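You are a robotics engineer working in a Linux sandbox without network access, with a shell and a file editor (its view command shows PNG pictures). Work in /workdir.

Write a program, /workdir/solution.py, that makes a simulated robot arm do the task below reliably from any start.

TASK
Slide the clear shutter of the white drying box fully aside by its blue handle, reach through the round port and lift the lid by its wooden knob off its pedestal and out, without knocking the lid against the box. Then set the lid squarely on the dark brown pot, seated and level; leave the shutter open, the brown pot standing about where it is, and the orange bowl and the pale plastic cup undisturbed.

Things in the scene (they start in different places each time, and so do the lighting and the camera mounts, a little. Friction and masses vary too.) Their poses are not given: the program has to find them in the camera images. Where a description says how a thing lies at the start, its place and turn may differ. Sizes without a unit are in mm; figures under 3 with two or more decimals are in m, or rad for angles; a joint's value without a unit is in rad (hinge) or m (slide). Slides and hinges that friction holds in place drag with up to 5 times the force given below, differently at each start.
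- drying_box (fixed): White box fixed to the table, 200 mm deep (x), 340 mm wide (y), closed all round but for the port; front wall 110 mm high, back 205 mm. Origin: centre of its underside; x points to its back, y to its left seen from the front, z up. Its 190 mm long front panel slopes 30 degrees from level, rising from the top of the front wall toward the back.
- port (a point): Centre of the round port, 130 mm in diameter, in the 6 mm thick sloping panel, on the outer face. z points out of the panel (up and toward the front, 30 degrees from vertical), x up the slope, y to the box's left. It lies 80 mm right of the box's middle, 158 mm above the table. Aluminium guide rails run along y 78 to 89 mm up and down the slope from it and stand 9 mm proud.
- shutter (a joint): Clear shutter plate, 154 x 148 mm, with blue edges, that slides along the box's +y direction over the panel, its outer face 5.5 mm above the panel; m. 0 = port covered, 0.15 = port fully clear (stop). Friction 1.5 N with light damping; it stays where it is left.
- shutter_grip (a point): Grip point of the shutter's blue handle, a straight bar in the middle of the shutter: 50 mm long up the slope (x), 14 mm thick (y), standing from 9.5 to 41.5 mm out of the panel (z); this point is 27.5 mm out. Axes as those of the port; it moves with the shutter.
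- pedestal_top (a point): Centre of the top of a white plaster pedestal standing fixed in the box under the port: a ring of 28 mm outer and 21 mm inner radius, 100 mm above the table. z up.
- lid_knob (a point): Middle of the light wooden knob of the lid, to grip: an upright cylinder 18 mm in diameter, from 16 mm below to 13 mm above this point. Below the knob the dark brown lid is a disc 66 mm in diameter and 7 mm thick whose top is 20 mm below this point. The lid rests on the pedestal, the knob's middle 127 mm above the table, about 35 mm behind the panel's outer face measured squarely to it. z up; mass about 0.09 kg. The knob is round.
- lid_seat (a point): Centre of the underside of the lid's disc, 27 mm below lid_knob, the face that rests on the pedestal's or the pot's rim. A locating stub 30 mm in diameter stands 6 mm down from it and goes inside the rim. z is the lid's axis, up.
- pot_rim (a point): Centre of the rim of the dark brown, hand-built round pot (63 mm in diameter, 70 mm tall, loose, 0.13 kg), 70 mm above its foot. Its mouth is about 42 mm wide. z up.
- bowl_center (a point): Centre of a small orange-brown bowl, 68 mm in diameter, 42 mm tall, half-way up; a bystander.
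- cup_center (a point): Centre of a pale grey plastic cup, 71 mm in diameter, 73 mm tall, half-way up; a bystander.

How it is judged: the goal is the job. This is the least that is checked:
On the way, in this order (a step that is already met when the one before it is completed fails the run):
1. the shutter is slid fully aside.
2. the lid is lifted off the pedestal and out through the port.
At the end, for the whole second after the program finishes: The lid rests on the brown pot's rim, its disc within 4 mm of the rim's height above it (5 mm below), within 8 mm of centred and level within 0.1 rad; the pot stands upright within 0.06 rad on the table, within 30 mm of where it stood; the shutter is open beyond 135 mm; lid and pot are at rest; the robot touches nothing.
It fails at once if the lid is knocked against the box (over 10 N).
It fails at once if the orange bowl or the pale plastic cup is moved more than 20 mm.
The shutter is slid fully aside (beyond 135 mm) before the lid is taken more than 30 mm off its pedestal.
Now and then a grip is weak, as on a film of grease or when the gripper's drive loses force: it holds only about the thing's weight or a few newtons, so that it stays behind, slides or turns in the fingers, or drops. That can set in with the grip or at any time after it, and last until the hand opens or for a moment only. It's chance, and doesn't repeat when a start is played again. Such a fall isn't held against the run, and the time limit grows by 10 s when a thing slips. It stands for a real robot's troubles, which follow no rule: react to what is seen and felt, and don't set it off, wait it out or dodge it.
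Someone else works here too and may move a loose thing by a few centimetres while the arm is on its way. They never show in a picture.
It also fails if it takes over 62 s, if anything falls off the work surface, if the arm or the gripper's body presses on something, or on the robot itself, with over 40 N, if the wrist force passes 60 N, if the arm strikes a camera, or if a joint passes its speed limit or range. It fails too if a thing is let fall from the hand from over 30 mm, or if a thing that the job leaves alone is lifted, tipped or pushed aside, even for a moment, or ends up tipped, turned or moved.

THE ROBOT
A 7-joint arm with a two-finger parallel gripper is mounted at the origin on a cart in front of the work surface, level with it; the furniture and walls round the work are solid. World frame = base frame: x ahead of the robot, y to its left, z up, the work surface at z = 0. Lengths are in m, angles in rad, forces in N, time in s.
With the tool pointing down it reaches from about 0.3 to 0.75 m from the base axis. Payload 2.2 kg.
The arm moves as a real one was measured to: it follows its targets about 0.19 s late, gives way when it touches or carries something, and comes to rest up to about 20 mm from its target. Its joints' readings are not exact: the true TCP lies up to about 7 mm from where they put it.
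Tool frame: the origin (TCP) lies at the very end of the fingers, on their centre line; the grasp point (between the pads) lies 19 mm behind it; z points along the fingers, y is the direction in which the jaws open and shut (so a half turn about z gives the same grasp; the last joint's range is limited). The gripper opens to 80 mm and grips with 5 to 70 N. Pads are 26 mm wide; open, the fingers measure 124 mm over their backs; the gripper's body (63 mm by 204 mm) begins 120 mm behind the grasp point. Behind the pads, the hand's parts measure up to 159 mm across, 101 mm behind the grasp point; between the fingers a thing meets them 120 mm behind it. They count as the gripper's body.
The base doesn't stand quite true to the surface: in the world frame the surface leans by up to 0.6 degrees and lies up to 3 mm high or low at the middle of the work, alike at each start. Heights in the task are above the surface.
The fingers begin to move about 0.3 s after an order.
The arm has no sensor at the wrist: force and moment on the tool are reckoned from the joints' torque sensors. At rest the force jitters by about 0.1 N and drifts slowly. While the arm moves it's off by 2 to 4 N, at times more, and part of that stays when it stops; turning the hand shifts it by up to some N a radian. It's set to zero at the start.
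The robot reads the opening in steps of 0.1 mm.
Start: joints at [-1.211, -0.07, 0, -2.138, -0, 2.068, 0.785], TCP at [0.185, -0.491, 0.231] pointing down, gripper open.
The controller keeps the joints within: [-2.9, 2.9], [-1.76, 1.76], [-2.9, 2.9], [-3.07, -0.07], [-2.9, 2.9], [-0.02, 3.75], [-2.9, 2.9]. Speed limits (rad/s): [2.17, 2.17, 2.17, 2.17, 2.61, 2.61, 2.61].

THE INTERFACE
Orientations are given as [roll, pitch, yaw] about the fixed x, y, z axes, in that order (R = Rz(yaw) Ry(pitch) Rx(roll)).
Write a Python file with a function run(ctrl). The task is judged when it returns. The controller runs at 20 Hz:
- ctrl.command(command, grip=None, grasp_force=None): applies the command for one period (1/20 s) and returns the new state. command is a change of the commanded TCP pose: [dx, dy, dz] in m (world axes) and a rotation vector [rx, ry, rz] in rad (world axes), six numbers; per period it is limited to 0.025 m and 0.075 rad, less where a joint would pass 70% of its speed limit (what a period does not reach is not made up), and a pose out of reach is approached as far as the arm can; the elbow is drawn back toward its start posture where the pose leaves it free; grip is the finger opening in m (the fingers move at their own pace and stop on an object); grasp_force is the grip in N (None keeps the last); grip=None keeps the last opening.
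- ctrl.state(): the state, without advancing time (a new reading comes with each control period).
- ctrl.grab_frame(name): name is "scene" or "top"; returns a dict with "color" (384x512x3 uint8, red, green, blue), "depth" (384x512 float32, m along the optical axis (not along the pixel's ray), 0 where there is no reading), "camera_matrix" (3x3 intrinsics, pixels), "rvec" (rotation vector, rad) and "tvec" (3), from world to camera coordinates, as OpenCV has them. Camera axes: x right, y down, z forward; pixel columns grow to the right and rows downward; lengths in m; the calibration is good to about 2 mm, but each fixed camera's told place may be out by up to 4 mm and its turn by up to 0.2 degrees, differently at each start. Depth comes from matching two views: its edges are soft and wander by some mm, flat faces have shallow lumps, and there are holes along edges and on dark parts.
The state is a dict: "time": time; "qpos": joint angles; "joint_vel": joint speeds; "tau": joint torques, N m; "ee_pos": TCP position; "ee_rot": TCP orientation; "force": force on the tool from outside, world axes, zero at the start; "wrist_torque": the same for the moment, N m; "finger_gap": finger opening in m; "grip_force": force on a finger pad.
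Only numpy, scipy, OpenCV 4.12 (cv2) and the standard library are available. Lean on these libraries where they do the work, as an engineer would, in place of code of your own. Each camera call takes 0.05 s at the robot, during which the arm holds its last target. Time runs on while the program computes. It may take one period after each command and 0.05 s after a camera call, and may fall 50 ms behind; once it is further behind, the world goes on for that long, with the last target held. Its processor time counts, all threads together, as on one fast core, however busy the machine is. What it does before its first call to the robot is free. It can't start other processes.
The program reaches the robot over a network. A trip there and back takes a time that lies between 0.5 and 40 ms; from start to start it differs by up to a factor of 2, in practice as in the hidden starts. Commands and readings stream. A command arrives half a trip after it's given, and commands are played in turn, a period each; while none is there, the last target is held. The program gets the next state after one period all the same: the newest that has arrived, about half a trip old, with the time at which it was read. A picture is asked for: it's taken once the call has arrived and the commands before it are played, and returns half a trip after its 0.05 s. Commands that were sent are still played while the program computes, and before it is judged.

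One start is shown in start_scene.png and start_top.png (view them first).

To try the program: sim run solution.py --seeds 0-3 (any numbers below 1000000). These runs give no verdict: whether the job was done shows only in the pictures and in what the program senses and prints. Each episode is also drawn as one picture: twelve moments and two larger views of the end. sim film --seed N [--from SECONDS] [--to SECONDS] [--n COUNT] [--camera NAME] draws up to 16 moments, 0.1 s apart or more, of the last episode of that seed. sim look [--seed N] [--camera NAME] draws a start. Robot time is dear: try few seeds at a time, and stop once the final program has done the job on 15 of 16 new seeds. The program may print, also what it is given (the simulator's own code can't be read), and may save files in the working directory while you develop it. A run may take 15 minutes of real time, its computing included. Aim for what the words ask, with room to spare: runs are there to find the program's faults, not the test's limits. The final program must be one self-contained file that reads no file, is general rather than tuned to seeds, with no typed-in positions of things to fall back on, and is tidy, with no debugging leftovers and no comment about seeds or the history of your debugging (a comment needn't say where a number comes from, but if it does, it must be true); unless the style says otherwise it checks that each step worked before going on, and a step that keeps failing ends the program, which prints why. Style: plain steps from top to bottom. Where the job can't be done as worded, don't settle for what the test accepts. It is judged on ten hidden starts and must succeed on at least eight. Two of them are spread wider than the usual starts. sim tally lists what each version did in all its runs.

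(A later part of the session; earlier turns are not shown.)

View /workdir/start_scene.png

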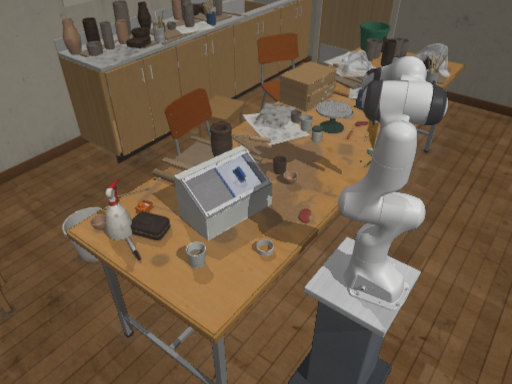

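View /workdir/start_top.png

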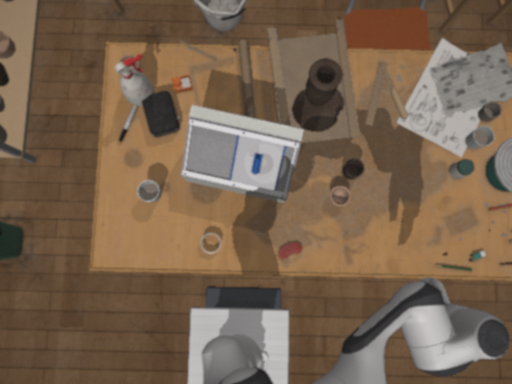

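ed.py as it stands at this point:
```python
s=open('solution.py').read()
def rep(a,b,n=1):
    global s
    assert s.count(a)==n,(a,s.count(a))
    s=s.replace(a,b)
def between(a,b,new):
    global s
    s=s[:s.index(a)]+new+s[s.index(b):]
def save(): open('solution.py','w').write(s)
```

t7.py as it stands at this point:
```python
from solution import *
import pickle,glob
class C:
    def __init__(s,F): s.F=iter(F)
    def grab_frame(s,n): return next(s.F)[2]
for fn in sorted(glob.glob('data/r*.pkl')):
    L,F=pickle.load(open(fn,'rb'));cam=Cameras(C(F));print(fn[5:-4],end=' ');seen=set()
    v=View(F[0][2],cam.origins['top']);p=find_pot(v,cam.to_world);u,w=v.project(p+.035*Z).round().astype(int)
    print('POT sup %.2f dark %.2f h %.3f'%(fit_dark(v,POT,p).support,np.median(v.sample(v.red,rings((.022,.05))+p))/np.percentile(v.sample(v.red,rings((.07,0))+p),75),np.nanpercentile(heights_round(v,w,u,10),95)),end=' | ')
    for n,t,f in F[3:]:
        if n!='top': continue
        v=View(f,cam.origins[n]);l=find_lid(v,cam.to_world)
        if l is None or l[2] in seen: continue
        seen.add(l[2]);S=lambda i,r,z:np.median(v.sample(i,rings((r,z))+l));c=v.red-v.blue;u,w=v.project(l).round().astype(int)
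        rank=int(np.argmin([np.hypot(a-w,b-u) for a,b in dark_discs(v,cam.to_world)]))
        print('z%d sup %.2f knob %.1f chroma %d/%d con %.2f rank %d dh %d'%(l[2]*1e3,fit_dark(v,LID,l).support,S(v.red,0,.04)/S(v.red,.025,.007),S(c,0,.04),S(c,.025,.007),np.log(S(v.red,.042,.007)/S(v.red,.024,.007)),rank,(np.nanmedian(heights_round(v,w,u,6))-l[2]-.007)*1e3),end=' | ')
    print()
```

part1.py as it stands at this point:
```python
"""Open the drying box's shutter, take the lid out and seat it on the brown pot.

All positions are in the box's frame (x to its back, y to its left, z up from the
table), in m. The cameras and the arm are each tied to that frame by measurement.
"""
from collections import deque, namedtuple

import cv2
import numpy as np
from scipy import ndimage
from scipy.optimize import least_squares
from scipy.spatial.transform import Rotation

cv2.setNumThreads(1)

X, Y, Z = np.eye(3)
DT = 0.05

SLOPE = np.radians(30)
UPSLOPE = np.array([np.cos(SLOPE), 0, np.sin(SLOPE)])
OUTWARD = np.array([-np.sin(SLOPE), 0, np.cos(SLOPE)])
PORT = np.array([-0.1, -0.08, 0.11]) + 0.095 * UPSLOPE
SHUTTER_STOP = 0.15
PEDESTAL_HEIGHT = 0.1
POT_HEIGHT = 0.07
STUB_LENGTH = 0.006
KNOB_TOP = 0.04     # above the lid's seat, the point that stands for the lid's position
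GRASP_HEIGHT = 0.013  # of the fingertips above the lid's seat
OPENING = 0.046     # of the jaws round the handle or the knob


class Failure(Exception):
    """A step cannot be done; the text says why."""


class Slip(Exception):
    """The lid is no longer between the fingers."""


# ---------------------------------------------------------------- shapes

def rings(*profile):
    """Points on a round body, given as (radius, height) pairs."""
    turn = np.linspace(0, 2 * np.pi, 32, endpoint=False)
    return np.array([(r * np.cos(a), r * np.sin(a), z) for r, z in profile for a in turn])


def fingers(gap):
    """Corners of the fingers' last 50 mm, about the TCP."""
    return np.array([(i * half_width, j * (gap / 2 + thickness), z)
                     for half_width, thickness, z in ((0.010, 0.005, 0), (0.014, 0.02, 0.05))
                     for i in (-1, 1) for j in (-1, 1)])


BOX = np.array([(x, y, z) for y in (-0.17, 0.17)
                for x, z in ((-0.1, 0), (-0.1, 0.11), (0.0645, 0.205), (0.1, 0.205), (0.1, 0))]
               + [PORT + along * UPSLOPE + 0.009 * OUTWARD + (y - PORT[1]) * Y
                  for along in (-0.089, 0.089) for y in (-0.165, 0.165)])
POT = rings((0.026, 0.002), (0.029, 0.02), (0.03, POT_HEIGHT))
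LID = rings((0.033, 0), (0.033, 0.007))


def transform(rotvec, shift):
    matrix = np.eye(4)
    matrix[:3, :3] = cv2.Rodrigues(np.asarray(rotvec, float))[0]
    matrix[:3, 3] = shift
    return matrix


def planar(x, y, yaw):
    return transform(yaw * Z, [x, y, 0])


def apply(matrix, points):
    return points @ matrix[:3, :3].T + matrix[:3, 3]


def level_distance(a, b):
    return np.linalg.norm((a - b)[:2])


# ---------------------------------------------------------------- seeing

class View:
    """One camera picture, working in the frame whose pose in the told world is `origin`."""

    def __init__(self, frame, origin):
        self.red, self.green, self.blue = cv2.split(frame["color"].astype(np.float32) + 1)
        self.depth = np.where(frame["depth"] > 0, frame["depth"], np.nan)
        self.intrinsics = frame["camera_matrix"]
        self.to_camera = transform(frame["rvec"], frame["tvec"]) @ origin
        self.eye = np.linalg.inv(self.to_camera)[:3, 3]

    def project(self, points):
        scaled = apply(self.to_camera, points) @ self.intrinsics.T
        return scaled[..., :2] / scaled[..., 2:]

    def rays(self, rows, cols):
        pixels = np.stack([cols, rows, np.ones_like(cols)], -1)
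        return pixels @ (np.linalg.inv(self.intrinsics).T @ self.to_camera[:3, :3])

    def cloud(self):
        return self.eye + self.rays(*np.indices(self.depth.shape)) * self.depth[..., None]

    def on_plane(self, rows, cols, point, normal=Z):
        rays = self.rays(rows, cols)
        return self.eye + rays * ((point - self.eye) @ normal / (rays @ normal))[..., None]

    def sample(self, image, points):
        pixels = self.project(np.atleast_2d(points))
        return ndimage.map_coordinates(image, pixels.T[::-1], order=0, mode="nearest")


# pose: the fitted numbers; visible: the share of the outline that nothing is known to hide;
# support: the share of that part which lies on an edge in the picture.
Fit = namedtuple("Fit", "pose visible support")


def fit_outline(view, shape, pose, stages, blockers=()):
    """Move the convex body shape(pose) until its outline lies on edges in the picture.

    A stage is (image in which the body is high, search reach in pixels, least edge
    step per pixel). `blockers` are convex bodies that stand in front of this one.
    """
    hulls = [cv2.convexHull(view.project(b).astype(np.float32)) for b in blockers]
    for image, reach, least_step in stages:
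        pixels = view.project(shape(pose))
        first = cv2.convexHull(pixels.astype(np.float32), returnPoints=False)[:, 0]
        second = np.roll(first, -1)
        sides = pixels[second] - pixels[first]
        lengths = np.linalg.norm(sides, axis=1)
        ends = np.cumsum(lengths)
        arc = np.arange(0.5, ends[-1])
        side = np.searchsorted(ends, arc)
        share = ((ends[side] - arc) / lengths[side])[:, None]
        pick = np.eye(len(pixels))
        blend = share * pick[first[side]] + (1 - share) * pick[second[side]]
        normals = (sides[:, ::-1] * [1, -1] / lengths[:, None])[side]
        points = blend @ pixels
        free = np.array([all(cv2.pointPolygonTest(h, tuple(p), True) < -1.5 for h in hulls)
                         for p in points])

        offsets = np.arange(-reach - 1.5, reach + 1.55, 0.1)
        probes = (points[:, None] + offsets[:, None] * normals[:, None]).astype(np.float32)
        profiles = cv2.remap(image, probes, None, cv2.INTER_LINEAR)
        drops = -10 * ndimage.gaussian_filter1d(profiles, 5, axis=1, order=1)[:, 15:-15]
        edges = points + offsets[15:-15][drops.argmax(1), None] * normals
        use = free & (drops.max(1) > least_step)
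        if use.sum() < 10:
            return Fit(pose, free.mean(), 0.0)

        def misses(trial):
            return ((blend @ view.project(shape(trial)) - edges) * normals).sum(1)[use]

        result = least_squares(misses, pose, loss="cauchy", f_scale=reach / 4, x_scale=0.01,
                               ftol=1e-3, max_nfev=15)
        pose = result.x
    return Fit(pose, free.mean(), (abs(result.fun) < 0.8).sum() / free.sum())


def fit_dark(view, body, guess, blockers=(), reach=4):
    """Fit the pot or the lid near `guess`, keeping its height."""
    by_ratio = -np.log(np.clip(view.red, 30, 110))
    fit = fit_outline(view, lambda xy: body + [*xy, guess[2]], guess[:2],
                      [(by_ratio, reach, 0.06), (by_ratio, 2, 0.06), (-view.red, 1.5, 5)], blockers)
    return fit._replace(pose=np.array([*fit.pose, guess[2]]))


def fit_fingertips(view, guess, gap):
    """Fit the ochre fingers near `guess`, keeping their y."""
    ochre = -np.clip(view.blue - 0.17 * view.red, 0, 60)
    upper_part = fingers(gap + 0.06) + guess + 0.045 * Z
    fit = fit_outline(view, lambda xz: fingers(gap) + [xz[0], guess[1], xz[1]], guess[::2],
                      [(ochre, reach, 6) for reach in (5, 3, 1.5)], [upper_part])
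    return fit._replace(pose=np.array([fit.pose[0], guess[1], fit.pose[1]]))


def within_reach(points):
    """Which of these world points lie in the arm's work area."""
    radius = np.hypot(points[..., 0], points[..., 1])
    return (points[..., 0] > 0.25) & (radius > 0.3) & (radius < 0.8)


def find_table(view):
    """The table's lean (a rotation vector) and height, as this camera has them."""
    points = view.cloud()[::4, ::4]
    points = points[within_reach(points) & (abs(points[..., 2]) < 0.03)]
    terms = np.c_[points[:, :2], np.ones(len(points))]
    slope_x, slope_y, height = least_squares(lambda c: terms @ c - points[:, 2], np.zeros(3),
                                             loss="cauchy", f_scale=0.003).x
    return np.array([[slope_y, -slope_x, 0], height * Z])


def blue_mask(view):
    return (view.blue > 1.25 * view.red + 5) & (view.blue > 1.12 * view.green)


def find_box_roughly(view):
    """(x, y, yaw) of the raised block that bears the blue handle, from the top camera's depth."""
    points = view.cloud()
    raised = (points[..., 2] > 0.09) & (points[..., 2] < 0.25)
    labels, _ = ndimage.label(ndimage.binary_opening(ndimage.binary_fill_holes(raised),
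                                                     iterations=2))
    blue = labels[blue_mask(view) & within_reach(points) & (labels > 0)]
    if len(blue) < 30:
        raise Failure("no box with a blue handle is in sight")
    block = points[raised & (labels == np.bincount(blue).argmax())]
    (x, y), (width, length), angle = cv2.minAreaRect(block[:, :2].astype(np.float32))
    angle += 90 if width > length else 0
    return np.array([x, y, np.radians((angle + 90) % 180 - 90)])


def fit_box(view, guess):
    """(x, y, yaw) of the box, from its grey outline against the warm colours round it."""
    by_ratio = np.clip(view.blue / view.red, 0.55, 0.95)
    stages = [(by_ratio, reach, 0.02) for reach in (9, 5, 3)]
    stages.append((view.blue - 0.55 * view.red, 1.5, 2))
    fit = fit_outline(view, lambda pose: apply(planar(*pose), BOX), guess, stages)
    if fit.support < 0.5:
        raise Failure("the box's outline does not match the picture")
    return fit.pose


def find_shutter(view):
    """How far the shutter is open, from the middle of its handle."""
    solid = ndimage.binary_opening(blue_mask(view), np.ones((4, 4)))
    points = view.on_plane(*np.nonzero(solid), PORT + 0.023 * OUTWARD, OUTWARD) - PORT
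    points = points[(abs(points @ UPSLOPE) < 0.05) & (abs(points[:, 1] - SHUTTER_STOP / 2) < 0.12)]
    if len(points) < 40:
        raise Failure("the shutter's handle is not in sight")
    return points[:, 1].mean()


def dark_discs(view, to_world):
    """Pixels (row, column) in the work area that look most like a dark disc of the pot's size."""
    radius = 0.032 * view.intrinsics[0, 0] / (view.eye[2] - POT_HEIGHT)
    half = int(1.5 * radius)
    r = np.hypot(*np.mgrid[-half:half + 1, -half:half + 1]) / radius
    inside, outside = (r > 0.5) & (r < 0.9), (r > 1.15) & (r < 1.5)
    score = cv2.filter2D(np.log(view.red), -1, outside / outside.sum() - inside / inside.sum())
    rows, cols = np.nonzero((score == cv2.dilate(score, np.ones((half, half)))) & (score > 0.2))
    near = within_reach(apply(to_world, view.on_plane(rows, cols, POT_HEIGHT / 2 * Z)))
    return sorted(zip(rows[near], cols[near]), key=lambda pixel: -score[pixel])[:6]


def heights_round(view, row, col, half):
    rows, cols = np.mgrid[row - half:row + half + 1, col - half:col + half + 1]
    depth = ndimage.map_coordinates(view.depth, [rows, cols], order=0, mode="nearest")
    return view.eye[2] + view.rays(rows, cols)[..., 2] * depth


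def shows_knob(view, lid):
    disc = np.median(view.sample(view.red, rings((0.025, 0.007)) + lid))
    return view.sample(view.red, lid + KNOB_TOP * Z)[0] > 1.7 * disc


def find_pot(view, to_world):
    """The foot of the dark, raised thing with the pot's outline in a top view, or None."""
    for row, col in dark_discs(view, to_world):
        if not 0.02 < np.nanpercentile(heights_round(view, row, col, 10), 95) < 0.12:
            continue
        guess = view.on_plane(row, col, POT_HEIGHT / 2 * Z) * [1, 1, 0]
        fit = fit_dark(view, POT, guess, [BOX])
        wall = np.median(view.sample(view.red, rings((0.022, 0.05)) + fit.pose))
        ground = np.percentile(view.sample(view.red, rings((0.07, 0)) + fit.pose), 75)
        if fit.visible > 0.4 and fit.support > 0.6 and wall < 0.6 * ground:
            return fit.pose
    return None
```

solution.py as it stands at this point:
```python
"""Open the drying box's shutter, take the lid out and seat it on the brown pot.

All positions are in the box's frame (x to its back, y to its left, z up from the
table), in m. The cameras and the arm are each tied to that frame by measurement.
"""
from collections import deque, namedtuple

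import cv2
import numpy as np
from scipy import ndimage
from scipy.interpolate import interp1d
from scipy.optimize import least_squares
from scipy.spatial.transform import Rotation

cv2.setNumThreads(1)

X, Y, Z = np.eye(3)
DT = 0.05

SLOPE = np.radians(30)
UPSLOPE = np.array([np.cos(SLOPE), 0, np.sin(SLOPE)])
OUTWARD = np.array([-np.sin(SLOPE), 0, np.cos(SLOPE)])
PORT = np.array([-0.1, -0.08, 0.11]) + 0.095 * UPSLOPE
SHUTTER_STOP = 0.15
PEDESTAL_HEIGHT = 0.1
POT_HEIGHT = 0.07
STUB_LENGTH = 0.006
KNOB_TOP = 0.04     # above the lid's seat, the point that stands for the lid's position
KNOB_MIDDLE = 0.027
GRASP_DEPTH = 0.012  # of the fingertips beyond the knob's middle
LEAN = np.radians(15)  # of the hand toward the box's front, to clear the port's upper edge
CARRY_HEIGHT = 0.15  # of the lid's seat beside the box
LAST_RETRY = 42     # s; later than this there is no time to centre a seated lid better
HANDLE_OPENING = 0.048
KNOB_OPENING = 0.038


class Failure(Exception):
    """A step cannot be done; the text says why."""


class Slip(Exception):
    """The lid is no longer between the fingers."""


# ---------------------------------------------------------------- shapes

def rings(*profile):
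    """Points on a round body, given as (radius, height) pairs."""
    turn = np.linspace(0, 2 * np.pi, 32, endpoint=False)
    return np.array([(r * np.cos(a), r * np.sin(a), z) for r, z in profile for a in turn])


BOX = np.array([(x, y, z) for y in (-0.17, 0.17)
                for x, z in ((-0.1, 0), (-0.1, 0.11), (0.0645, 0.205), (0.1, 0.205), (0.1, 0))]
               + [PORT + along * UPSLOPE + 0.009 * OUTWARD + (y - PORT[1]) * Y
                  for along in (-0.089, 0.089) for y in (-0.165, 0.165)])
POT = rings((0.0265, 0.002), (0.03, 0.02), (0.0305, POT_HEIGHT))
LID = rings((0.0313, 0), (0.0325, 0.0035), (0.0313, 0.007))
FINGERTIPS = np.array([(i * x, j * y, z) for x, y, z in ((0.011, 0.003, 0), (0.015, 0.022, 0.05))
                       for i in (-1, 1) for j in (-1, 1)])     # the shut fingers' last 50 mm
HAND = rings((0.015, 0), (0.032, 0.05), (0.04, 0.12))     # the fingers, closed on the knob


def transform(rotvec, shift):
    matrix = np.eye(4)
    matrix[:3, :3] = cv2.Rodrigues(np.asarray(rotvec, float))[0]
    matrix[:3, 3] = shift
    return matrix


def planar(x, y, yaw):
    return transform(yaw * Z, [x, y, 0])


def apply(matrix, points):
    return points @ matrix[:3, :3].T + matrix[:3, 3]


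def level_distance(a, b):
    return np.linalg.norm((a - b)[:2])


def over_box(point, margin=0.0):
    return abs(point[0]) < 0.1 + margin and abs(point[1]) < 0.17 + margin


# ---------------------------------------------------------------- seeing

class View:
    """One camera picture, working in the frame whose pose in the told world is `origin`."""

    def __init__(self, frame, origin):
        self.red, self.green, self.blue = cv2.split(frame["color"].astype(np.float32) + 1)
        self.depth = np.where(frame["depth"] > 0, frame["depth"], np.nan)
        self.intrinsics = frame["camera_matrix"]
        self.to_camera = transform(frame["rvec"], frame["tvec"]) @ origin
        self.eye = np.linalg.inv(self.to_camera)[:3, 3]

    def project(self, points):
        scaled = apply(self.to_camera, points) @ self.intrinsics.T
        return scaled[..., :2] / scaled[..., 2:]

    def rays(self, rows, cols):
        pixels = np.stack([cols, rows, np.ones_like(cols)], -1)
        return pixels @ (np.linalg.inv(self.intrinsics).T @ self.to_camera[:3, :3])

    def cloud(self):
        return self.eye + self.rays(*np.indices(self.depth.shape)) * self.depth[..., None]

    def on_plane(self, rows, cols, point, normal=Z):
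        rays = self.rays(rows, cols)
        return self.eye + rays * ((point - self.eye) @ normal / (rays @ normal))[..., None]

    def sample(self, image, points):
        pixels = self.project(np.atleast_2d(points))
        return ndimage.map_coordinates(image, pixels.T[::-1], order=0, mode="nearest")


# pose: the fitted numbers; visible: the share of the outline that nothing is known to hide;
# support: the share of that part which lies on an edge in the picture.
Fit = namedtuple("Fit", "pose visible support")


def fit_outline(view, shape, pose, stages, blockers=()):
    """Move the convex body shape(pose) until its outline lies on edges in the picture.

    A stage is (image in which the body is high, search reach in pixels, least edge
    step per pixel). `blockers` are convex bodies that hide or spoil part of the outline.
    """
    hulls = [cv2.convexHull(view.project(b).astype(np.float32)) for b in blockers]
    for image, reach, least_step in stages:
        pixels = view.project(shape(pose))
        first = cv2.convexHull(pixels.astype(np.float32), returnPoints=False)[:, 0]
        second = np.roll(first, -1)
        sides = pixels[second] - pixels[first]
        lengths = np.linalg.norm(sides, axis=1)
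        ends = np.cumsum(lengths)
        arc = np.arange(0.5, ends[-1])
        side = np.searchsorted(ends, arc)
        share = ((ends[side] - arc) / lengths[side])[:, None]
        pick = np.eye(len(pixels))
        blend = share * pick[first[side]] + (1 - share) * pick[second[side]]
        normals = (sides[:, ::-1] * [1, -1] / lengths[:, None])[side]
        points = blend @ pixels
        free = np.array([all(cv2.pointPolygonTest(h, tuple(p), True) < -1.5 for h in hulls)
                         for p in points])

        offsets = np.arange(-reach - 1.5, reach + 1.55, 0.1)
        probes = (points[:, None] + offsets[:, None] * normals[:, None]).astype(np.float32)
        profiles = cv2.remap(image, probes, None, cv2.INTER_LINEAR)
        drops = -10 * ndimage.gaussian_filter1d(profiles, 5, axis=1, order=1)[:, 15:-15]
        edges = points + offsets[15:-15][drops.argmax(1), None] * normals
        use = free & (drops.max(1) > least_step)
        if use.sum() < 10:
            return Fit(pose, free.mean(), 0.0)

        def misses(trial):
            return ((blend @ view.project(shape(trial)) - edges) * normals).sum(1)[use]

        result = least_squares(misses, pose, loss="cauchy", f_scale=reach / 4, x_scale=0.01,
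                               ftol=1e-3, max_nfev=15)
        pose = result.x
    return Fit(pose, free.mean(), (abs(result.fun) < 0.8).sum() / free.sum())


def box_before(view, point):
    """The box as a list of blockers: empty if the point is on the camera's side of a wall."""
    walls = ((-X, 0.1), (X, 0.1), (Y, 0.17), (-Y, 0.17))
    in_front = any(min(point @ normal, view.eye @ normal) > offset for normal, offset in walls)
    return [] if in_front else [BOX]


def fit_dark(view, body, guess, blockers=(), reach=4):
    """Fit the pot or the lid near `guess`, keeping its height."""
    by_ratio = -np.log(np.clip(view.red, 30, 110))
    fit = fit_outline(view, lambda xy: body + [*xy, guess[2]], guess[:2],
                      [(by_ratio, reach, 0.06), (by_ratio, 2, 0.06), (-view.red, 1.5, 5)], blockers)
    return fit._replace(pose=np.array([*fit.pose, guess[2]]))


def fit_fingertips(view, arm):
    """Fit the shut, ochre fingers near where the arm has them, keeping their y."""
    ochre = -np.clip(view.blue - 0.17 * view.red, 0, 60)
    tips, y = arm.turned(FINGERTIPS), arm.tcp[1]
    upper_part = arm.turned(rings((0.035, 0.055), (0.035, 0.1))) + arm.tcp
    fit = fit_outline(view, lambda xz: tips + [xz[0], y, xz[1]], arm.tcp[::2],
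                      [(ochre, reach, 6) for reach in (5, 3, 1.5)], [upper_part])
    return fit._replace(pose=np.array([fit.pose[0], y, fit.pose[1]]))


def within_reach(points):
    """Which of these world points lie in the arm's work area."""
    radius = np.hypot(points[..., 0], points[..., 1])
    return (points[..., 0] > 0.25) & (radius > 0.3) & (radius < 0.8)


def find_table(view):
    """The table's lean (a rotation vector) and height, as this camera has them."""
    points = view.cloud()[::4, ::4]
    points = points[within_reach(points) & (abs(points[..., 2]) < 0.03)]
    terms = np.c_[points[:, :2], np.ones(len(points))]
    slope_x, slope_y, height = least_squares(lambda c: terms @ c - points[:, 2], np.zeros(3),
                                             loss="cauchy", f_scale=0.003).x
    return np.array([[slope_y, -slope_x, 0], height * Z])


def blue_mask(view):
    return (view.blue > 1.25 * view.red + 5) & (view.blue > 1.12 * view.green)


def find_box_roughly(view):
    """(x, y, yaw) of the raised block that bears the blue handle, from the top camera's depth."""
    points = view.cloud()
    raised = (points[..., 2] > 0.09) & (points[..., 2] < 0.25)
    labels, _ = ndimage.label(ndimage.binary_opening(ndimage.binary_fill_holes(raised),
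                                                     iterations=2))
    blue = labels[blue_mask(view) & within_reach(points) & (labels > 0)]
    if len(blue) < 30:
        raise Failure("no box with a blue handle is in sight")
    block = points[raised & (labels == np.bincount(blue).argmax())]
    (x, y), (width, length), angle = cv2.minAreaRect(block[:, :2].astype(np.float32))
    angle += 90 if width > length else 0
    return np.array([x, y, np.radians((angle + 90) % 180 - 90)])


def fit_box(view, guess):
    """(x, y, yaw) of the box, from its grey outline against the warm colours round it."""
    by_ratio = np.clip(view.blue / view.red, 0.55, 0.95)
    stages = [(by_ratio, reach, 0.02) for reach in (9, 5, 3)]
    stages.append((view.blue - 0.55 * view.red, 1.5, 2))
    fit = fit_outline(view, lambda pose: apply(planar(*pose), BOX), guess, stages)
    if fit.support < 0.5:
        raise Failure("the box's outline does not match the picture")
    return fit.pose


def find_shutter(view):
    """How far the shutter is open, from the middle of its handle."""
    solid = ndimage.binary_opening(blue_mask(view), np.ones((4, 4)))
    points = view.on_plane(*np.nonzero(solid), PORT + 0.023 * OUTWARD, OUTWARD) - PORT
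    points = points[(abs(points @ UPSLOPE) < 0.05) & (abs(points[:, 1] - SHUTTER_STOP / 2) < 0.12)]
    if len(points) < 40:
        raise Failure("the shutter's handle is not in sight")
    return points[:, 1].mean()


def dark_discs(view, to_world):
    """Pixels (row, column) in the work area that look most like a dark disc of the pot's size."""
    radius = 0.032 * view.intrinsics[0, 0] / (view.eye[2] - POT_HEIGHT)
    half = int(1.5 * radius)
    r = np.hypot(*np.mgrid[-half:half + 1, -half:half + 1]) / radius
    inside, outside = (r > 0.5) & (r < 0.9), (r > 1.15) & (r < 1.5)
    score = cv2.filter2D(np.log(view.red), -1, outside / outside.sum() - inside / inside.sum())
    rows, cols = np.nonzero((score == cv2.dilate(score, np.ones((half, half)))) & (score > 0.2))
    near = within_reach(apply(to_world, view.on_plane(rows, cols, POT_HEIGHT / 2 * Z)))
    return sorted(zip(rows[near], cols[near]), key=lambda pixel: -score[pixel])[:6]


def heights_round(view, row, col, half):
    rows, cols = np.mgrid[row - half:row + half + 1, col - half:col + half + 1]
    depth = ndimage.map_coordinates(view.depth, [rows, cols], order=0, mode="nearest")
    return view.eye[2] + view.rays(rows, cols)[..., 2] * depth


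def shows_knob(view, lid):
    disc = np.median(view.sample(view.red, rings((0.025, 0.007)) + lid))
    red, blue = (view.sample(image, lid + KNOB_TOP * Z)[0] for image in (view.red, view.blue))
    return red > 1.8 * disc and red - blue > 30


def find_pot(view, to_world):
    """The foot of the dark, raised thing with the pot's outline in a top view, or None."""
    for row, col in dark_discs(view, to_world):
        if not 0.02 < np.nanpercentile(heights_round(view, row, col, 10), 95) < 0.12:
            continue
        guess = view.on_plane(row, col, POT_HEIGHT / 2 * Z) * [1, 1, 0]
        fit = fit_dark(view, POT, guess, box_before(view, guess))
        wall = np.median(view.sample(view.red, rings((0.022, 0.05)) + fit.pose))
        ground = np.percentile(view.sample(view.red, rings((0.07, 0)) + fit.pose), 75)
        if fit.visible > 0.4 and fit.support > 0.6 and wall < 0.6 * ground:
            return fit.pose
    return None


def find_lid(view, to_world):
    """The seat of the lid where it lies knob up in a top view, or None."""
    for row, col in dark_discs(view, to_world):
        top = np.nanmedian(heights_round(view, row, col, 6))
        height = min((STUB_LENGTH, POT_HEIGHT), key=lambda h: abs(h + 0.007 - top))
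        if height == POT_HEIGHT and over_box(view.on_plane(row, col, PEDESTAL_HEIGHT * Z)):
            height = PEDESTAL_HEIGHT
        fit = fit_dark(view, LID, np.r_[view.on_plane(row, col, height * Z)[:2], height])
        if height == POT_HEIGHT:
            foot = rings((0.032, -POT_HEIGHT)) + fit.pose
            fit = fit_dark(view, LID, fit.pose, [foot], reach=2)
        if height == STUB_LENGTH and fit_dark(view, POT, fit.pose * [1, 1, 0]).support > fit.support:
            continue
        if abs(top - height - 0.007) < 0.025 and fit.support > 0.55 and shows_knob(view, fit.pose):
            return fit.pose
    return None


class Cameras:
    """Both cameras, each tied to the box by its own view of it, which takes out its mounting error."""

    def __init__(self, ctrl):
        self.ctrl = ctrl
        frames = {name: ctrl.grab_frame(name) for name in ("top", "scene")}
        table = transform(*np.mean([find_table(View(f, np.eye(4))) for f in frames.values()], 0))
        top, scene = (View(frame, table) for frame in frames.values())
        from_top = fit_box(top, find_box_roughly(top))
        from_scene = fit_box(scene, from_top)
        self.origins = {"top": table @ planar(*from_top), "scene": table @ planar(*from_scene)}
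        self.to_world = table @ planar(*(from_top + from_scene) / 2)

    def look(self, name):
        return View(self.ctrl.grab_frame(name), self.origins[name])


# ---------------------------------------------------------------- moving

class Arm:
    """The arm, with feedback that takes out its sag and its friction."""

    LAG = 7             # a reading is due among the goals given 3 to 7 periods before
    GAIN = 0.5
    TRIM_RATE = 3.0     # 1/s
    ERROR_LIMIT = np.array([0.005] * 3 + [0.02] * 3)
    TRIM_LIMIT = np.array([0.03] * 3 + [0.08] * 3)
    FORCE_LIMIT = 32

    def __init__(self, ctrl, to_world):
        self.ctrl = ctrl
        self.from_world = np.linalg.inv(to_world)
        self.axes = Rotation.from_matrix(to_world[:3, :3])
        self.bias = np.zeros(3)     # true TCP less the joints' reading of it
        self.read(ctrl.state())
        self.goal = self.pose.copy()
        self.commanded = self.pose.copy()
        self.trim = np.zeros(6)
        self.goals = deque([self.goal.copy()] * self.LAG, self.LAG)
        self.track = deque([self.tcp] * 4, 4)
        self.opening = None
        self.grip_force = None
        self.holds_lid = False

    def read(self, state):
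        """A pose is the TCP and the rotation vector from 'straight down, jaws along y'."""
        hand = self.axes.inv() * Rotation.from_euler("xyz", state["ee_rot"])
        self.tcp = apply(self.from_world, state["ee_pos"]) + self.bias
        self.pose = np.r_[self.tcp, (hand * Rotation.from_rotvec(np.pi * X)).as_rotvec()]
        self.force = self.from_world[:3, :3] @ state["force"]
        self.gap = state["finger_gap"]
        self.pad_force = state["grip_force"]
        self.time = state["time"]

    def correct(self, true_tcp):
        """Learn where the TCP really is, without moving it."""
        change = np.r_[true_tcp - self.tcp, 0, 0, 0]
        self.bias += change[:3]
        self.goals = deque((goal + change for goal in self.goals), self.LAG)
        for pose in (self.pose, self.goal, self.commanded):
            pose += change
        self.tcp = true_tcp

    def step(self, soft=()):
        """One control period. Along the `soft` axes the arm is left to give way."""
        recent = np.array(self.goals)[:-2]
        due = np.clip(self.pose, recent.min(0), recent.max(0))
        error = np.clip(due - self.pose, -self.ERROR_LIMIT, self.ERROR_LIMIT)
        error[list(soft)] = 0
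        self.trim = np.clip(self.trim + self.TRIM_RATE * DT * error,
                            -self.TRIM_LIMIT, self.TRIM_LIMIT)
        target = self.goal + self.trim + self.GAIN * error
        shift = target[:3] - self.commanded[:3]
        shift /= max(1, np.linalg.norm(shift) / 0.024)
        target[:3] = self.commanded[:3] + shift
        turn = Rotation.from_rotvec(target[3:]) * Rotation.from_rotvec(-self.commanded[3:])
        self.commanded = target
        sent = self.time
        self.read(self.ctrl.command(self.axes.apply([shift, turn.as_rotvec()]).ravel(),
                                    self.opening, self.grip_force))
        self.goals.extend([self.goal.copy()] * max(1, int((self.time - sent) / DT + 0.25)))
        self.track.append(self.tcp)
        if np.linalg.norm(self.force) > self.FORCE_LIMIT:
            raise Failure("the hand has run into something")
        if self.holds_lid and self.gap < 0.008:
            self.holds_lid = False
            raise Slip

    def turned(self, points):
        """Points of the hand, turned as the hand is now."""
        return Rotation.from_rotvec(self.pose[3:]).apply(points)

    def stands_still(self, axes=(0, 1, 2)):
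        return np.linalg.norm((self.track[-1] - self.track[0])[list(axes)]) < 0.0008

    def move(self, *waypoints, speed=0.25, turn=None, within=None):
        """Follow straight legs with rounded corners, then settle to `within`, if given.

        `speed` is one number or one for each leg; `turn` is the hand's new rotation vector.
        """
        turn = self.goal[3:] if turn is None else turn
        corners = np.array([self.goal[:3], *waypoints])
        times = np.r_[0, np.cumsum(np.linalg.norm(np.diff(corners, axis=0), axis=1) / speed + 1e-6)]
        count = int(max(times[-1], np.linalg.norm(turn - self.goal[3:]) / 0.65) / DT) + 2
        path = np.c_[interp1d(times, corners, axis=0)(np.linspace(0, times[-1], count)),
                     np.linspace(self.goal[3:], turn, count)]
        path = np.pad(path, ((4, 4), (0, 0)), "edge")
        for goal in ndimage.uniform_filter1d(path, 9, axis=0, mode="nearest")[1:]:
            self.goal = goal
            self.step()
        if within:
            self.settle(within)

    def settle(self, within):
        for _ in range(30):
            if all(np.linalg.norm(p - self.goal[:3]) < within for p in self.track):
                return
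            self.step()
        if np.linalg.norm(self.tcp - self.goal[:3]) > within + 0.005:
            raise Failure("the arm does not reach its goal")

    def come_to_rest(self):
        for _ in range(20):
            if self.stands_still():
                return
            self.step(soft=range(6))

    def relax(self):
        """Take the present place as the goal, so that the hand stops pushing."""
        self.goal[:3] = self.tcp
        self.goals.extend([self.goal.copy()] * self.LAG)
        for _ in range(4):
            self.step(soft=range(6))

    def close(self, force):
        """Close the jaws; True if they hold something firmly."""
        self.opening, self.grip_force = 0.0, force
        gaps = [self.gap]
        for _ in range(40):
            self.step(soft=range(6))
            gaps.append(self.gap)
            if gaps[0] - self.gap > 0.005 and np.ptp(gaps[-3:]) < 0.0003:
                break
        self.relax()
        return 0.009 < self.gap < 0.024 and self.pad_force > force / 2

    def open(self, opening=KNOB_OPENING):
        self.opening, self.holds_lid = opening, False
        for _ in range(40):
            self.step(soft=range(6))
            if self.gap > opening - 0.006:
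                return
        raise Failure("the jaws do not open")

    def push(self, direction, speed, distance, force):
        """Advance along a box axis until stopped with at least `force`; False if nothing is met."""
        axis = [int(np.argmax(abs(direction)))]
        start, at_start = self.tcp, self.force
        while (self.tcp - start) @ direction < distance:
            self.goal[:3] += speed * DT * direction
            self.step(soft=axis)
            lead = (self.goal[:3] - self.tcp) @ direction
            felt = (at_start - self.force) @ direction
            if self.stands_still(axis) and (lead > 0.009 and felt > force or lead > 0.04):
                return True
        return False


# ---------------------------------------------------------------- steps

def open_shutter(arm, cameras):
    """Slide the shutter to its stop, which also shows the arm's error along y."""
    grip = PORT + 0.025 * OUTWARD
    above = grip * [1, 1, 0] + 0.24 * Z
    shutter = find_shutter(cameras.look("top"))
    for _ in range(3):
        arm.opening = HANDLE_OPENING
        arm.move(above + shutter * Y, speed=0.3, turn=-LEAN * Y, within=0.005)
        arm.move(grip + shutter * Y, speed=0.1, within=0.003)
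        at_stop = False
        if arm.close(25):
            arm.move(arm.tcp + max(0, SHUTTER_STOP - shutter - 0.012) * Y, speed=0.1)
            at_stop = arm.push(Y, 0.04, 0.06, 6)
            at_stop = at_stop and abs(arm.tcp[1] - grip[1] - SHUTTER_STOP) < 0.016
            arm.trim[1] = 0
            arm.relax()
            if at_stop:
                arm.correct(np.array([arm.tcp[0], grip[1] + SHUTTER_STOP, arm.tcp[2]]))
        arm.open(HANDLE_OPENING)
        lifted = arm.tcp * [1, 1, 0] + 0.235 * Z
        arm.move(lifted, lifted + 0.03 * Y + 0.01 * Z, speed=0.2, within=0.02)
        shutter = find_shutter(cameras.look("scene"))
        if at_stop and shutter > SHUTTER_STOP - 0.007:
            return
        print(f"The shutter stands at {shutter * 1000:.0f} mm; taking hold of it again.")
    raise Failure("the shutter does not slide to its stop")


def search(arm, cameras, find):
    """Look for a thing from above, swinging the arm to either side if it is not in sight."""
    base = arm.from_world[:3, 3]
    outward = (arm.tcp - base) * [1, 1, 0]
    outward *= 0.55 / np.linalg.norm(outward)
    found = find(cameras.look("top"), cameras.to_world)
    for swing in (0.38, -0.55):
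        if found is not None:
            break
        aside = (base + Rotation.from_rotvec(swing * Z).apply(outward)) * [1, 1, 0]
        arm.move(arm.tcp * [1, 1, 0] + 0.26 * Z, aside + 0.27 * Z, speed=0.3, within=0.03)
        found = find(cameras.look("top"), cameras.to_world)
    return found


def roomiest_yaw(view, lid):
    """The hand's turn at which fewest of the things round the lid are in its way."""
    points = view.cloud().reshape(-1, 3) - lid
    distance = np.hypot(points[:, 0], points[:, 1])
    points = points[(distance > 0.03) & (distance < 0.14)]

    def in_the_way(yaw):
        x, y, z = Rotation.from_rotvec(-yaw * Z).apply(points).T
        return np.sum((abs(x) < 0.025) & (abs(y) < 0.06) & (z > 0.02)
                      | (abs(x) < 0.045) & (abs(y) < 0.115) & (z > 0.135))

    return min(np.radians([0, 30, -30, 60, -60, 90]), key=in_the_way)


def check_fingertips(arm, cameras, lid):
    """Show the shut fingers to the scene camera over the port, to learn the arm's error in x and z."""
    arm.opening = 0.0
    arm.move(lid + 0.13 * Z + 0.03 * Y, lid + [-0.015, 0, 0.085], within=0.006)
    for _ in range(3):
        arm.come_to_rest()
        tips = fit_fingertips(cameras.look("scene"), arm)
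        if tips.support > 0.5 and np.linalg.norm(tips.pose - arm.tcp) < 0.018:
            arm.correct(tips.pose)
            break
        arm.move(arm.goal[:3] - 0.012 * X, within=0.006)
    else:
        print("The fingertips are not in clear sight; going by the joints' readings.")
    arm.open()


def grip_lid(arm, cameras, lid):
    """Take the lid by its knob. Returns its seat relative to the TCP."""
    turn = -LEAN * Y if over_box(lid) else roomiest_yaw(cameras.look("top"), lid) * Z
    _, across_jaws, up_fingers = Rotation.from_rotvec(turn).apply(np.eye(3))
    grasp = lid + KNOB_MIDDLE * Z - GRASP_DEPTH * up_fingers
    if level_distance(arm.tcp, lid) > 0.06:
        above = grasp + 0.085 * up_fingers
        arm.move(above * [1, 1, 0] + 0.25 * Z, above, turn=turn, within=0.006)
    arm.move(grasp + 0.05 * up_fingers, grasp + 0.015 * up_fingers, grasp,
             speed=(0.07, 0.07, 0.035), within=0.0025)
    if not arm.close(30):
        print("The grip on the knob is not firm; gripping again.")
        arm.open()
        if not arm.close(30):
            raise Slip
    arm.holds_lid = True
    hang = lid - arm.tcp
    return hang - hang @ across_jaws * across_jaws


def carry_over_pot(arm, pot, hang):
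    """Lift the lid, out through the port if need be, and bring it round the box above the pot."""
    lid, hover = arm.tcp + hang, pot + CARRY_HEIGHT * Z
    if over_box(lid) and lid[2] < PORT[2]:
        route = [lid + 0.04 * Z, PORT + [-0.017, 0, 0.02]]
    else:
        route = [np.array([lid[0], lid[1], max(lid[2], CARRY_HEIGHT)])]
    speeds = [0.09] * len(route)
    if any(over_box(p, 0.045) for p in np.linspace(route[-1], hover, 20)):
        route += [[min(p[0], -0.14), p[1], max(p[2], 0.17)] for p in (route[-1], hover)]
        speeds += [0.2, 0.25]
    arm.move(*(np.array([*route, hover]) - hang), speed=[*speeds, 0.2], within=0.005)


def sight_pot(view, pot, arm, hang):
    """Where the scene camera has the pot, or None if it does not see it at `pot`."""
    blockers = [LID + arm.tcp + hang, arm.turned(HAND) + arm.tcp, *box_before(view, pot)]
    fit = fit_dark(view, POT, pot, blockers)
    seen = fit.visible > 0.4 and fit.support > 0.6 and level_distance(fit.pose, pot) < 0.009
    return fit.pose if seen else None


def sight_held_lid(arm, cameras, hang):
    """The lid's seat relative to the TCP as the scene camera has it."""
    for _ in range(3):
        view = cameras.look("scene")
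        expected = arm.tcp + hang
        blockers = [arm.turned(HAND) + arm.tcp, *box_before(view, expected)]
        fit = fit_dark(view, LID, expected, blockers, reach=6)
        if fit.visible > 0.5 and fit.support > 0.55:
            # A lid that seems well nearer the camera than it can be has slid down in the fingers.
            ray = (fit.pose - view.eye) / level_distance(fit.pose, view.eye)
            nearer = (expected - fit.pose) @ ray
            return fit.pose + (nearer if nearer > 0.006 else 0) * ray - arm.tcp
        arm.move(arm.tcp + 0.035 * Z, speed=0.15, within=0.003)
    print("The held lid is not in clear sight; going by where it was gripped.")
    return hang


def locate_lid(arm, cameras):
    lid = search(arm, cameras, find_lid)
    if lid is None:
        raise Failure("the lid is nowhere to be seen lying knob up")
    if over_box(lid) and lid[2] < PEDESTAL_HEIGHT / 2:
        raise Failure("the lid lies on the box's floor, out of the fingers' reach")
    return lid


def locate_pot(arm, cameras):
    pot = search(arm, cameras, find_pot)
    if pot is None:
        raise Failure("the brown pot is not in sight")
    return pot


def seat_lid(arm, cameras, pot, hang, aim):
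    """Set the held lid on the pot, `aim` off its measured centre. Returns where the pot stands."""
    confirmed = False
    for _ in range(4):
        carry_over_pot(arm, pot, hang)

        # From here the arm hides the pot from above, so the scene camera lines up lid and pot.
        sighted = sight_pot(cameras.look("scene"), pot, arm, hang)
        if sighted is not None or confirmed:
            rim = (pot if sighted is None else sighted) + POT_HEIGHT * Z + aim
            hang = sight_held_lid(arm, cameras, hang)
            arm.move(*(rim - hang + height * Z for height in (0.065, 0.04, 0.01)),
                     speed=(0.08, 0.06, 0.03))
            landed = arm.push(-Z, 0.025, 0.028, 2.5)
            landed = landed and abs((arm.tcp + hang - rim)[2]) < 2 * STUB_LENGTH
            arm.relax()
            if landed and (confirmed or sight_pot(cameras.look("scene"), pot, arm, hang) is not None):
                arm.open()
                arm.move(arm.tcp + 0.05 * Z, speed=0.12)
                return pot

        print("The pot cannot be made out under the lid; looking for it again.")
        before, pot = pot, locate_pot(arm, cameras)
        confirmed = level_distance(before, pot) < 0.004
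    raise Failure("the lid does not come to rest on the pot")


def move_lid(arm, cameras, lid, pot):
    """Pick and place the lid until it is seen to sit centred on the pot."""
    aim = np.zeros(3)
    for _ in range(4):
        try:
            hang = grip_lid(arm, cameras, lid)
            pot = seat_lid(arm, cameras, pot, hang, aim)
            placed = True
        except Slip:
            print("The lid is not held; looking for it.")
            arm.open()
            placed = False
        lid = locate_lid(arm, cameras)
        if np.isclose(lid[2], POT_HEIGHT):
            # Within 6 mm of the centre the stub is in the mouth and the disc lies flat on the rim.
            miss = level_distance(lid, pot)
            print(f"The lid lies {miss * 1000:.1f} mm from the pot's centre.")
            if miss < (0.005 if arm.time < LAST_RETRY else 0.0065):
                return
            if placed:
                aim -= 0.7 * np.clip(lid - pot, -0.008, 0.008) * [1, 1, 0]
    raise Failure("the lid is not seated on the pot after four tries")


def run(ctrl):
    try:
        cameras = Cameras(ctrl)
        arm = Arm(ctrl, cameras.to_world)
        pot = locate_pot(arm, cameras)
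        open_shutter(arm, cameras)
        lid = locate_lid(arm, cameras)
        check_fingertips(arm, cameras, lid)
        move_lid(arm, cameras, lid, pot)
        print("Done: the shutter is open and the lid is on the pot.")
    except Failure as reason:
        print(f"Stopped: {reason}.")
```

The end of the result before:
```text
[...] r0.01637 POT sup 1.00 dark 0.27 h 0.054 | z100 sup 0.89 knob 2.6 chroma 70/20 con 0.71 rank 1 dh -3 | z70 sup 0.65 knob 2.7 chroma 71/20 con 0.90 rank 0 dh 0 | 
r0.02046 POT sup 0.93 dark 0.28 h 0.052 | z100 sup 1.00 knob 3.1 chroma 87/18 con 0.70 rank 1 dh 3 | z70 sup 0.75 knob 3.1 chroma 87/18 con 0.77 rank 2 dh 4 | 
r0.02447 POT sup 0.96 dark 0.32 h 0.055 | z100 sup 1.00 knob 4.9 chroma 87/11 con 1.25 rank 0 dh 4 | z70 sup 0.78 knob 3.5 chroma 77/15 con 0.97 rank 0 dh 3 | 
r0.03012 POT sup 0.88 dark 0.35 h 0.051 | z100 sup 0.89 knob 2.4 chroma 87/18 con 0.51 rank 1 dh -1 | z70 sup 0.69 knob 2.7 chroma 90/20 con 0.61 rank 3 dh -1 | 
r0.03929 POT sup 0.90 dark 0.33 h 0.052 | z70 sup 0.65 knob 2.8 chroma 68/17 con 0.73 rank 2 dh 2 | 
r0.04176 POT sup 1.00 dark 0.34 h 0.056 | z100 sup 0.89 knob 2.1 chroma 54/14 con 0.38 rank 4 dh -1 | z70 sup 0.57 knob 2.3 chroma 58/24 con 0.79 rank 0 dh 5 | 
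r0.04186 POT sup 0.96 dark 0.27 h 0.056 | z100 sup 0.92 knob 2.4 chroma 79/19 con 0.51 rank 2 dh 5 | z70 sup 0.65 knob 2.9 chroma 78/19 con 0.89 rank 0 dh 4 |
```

```bash
cd /workdir; python3 - <<'E'
from ed import *
rep("LID = rings((0.0313, 0), (0.0325, 0.0035), (0.0313, 0.007))","LID = rings((0.033, 0), (0.033, 0.007))\nLID_FROM_SIDE = rings((0.0313, 0), (0.0325, 0.0035), (0.0313, 0.007))     # its edge looks rounded")
rep("fit_dark(view, LID, expected,","fit_dark(view, LID_FROM_SIDE, expected,")
rep("(score > 0.2))","(score > 0.15))")
rep("-score[pixel])[:6]","-score[pixel])[:12]")
between("def shows_knob","def find_pot",'''def shows_knob(view, lid):
    """Whether the place of the knob is lighter and more orange than the disc round it."""
    def colour(points):
        return [np.median(view.sample(image, points)) for image in (view.red, view.red - view.blue)]

    disc_red, disc_warmth = colour(rings((0.025, 0.007)) + lid)
    knob_red, knob_warmth = colour(lid + KNOB_TOP * Z)
    return knob_red > 1.45 * disc_red and knob_warmth > max(disc_warmth + 18, 1.7 * disc_warmth)


''')
rep('''def find_pot(view, to_world):
    """The foot of the dark, raised thing with the pot's outline in a top view, or None."""''','''def find_pot(view, to_world, last_seen=None):
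    """The foot of the dark, raised thing with the pot's outline in a top view, or None."""''')
rep('''        fit = fit_dark(view, POT, guess, box''','''        if over_box(guess) or last_seen is not None and level_distance(guess, last_seen) > 0.09:
            continue
        fit = fit_dark(view, POT, guess, box''')
rep("fit.visible > 0.4 and fit.support > 0.6 and wall","fit.visible > 0.4 and fit.support > 0.65 and wall")
rep("fit.support > 0.55 and shows_knob","fit.support > 0.6 and shows_knob")
rep('''def locate_pot(arm, cameras):
    pot = search(arm, cameras, find_pot)''','''def locate_pot(arm, cameras, last_seen=None):
    pot = search(arm, cameras, partial(find_pot, last_seen=last_seen))''')
rep("pot, locate_pot(arm, cameras)","pot, locate_pot(arm, cameras, pot)")
rep("namedtuple\n\nimport","namedtuple\nfrom functools import partial\n\nimport")
save()
E
python3 t7.py | cut -c40-
python3 - <<'E'
s=open('/workdir/solution.py').read();h=open('/workdir/harness.txt').read()
# A: lid left behind on the pedestal, and a stale pot position
hook='''if A.holds_lid and _G.get('n',0)<14: _G['n']=_G.get('n',0)+1;g=.024'''
open('/workdir/devA.py','w').write(s.replace("move_lid(arm, cameras, lid, pot)\n        print","move_lid(arm, cameras, lid, pot+[.025,.02,0])\n        print")+h.replace('#HOOK',hook))
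# B: lid dropped beside the box during the carry
hook='''if A.holds_lid and A.tcp[1]>0 and _G.get('n',0)<8: _G['n']=_G.get('n',0)+1;g=.022'''
open('/workdir/devB.py','w').write(s+h.replace('#HOOK',hook))
E
sim run devA.py --seeds 16 | grep -v -e 'correct\|grip_lid\|find_shutter'; sim run devB.py --seeds 14 | grep -v -e 'correct\|grip_lid\|find_shutter'
```

```text
 | z100 sup 0.81 knob 2.4 chroma 81/16 con 0.71 rank 1 dh 3 | z70 sup 0.65 knob 2.5 chroma 82/25 con 0.81 rank 0 dh 2 | 
 | z100 sup 0.75 knob 2.9 chroma 74/19 con 1.08 rank 0 dh -2 | z70 sup 0.58 knob 3.1 chroma 80/20 con 1.07 rank 0 dh 0 | 
 | z100 sup 0.79 knob 2.6 chroma 42/10 con 1.14 rank 0 dh 5 | z70 sup 0.98 knob 2.6 chroma 42/11 con 0.87 rank 0 dh 5 | 
 | z100 sup 0.88 knob 2.0 chroma 62/20 con 0.44 rank 2 dh 4 | z70 sup 0.72 knob 1.8 chroma 64/25 con 0.42 rank 4 dh 0 | 
 | z100 sup 0.97 knob 2.8 chroma 73/18 con 0.53 rank 1 dh 13 | z70 sup 0.74 knob 2.4 chroma 70/18 con 0.89 rank 0 dh 7 | 
 | z100 sup 0.92 knob 2.5 chroma 83/17 con 0.92 rank 1 dh 1 | z70 sup 0.65 knob 3.0 chroma 90/17 con 0.82 rank 0 dh 0 | 
 | z100 sup 0.94 knob 2.3 chroma 67/21 con 0.56 rank 2 dh 0 | z70 sup 0.83 knob 2.2 chroma 68/22 con 0.74 rank 1 dh 0 | 
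 | z100 sup 0.93 knob 2.6 chroma 69/20 con 0.72 rank 1 dh -3 | z70 sup 0.75 knob 2.7 chroma 71/20 con 0.91 rank 0 dh -1 | 
 | z100 sup 0.99 knob 3.1 chroma 87/18 con 0.69 rank 1 dh 3 | z70 sup 0.87 knob 3.1 chroma 87/19 con 0.77 rank 2 dh 4 | 
 | z100 sup 0.81 knob 4.9 chroma 87/11 con 1.25 rank 0 dh 3 | z70 sup 0.96 knob 3.8 chroma 84/15 con 0.95 rank 0 dh 3 | 
 | z100 sup 0.92 knob 2.4 chroma 87/18 con 0.51 rank 1 dh -1 | z70 sup 0.77 knob 2.7 chroma 87/19 con 0.61 rank 3 dh -1 | 
 | z100 sup 0.78 knob 2.5 chroma 66/16 con 0.83 rank 2 dh 4 | z70 sup 0.76 knob 2.8 chroma 71/17 con 0.71 rank 2 dh 2 | 
 | z100 sup 1.00 knob 2.1 chroma 54/14 con 0.41 rank 4 dh -1 | z70 sup 0.66 knob 2.3 chroma 58/23 con 0.79 rank 0 dh 5 | 
 | z100 sup 1.00 knob 2.4 chroma 79/19 con 0.51 rank 2 dh 5 | z70 sup 0.68 knob 2.8 chroma 76/18 con 0.88 rank 0 dh 4 | 
seed 16: ran (44.31 s, 0.53 s of it while the program computed)
  peaks (forces smoothed over 0.04 s; joint_speed as a share of its limit): {'wrist_N': 9.71, 'joint_speed': 0.31}
  printed:
    0.3 find_pot -> [ -79.5 -448.3    0.0] tcp [-391.3 -518.3  238.1] gap 80.4
    5.7 close -> True tcp [-29.6 -76.2 180.7] gap 12.1
    8.4 push -> True tcp [-29.8  71.2 181.0] gap 12.2
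    10.3 find_lid -> [ -0.4 -89.5 100.0] tcp [-29.0  92.0 241.9] gap 47.9
    12.4 fit_fingertips -> [-20.3 -88.2 181.3] vis 0.38 sup 1.00 tcp [-14.9 -88.2 185.2] gap 0.4
    16.0 close -> True tcp [  2.8 -89.5 116.4] gap 14.8
    The lid is not held; looking for it.
    18.0 find_lid -> None tcp [-39.8 -79.1 190.5] gap 35.8
    19.7 find_lid -> [  1.4 -88.0 100.0] tcp [-85.5 125.1 266.7] gap 38.0
    24.8 close -> False tcp [  4.7 -87.8 116.7] gap 16.6
    The grip on the knob is not firm; gripping again.
    26.3 close -> True tcp [  5.6 -87.3 117.5] gap 13.1
    31.3 sight_pot -> None tcp [ -48.9 -429.2  168.1] gap 13.1
    The pot cannot be made out under the lid; looking for it again.
    31.3 find_pot -> None tcp [ -48.9 -429.2  168.1] gap 13.1
    33.2 find_pot -> [ -79.4 -448.2    0.0] tcp [ -76.5 -165.6  270.6] gap 13.1
    35.9 sight_pot -> [ -80.1 -444.3    0.0] tcp [ -71.5 -449.7  166.6] gap 13.1
    35.9 sight_held_lid -> [ -0.1   3.3 -17.5] tcp [ -71.5 -449.7  166.6] gap 13.1
    39.0 push -> True tcp [ -78.8 -447.7   87.0] gap 13.1
    39.2 sight_pot -> [ -79.0 -446.0    0.0] tcp [ -78.5 -448.2   87.1] gap 13.1
    40.8 find_lid -> None tcp [ -76.5 -449.8  126.1] gap 38.0
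    42.8 find_lid -> [ -80.3 -444.3   70.0] tcp [ -84.8 -193.2  270.8] gap 38.0
    The lid lies 4.0 mm from the pot's centre.
    Done: the shutter is open and the lid is on the pot.
    held: grip min 0.0 gap 7.5..24.0
    log 0.01810
seed 16 drawn, picture: /workdir/pics/film_26_16.png
1 run
seed 14: ran (25.96 s, 0.39 s of it while the program computed)
  peaks (forces smoothed over 0.04 s; joint_speed as a share of its limit): {'wrist_N': 12.9, 'joint_speed': 0.28}
  printed:
    0.2 find_pot -> [  9.4 250.1   0.0] tcp [-505.9 -423.1  235.9] gap 80.4
    5.9 close -> True tcp [-30.1 -70.0 179.9] gap 12.1
    8.6 push -> True tcp [-29.4  65.3 179.8] gap 12.1
    10.5 find_lid -> [  0.3 -75.5 100.0] tcp [-30.6  92.3 243.4] gap 47.9
    12.4 fit_fingertips -> [-14.9 -74.8 182.8] vis 0.37 sup 1.00 tcp [-11.6 -74.8 183.0] gap 0.4
    16.2 close -> True tcp [  3.7 -75.6 117.1] gap 14.8
    The lid is not held; looking for it.
    20.3 find_lid -> None tcp [-96.5 247.9 181.5] gap 35.8
    22.0 find_lid -> None tcp [-192.3  425.6  271.3] gap 38.0
    24.4 find_lid -> None tcp [-85.8 -45.7 269.2] gap 38.0
    Stopped: the lid is nowhere to be seen lying knob up.
    held: grip min 0.0 gap 5.5..22.0
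    log 0.00582
seed 14 drawn, picture: /workdir/pics/film_27_14.png
1 run
```

View /workdir/pics/film_27_14.png

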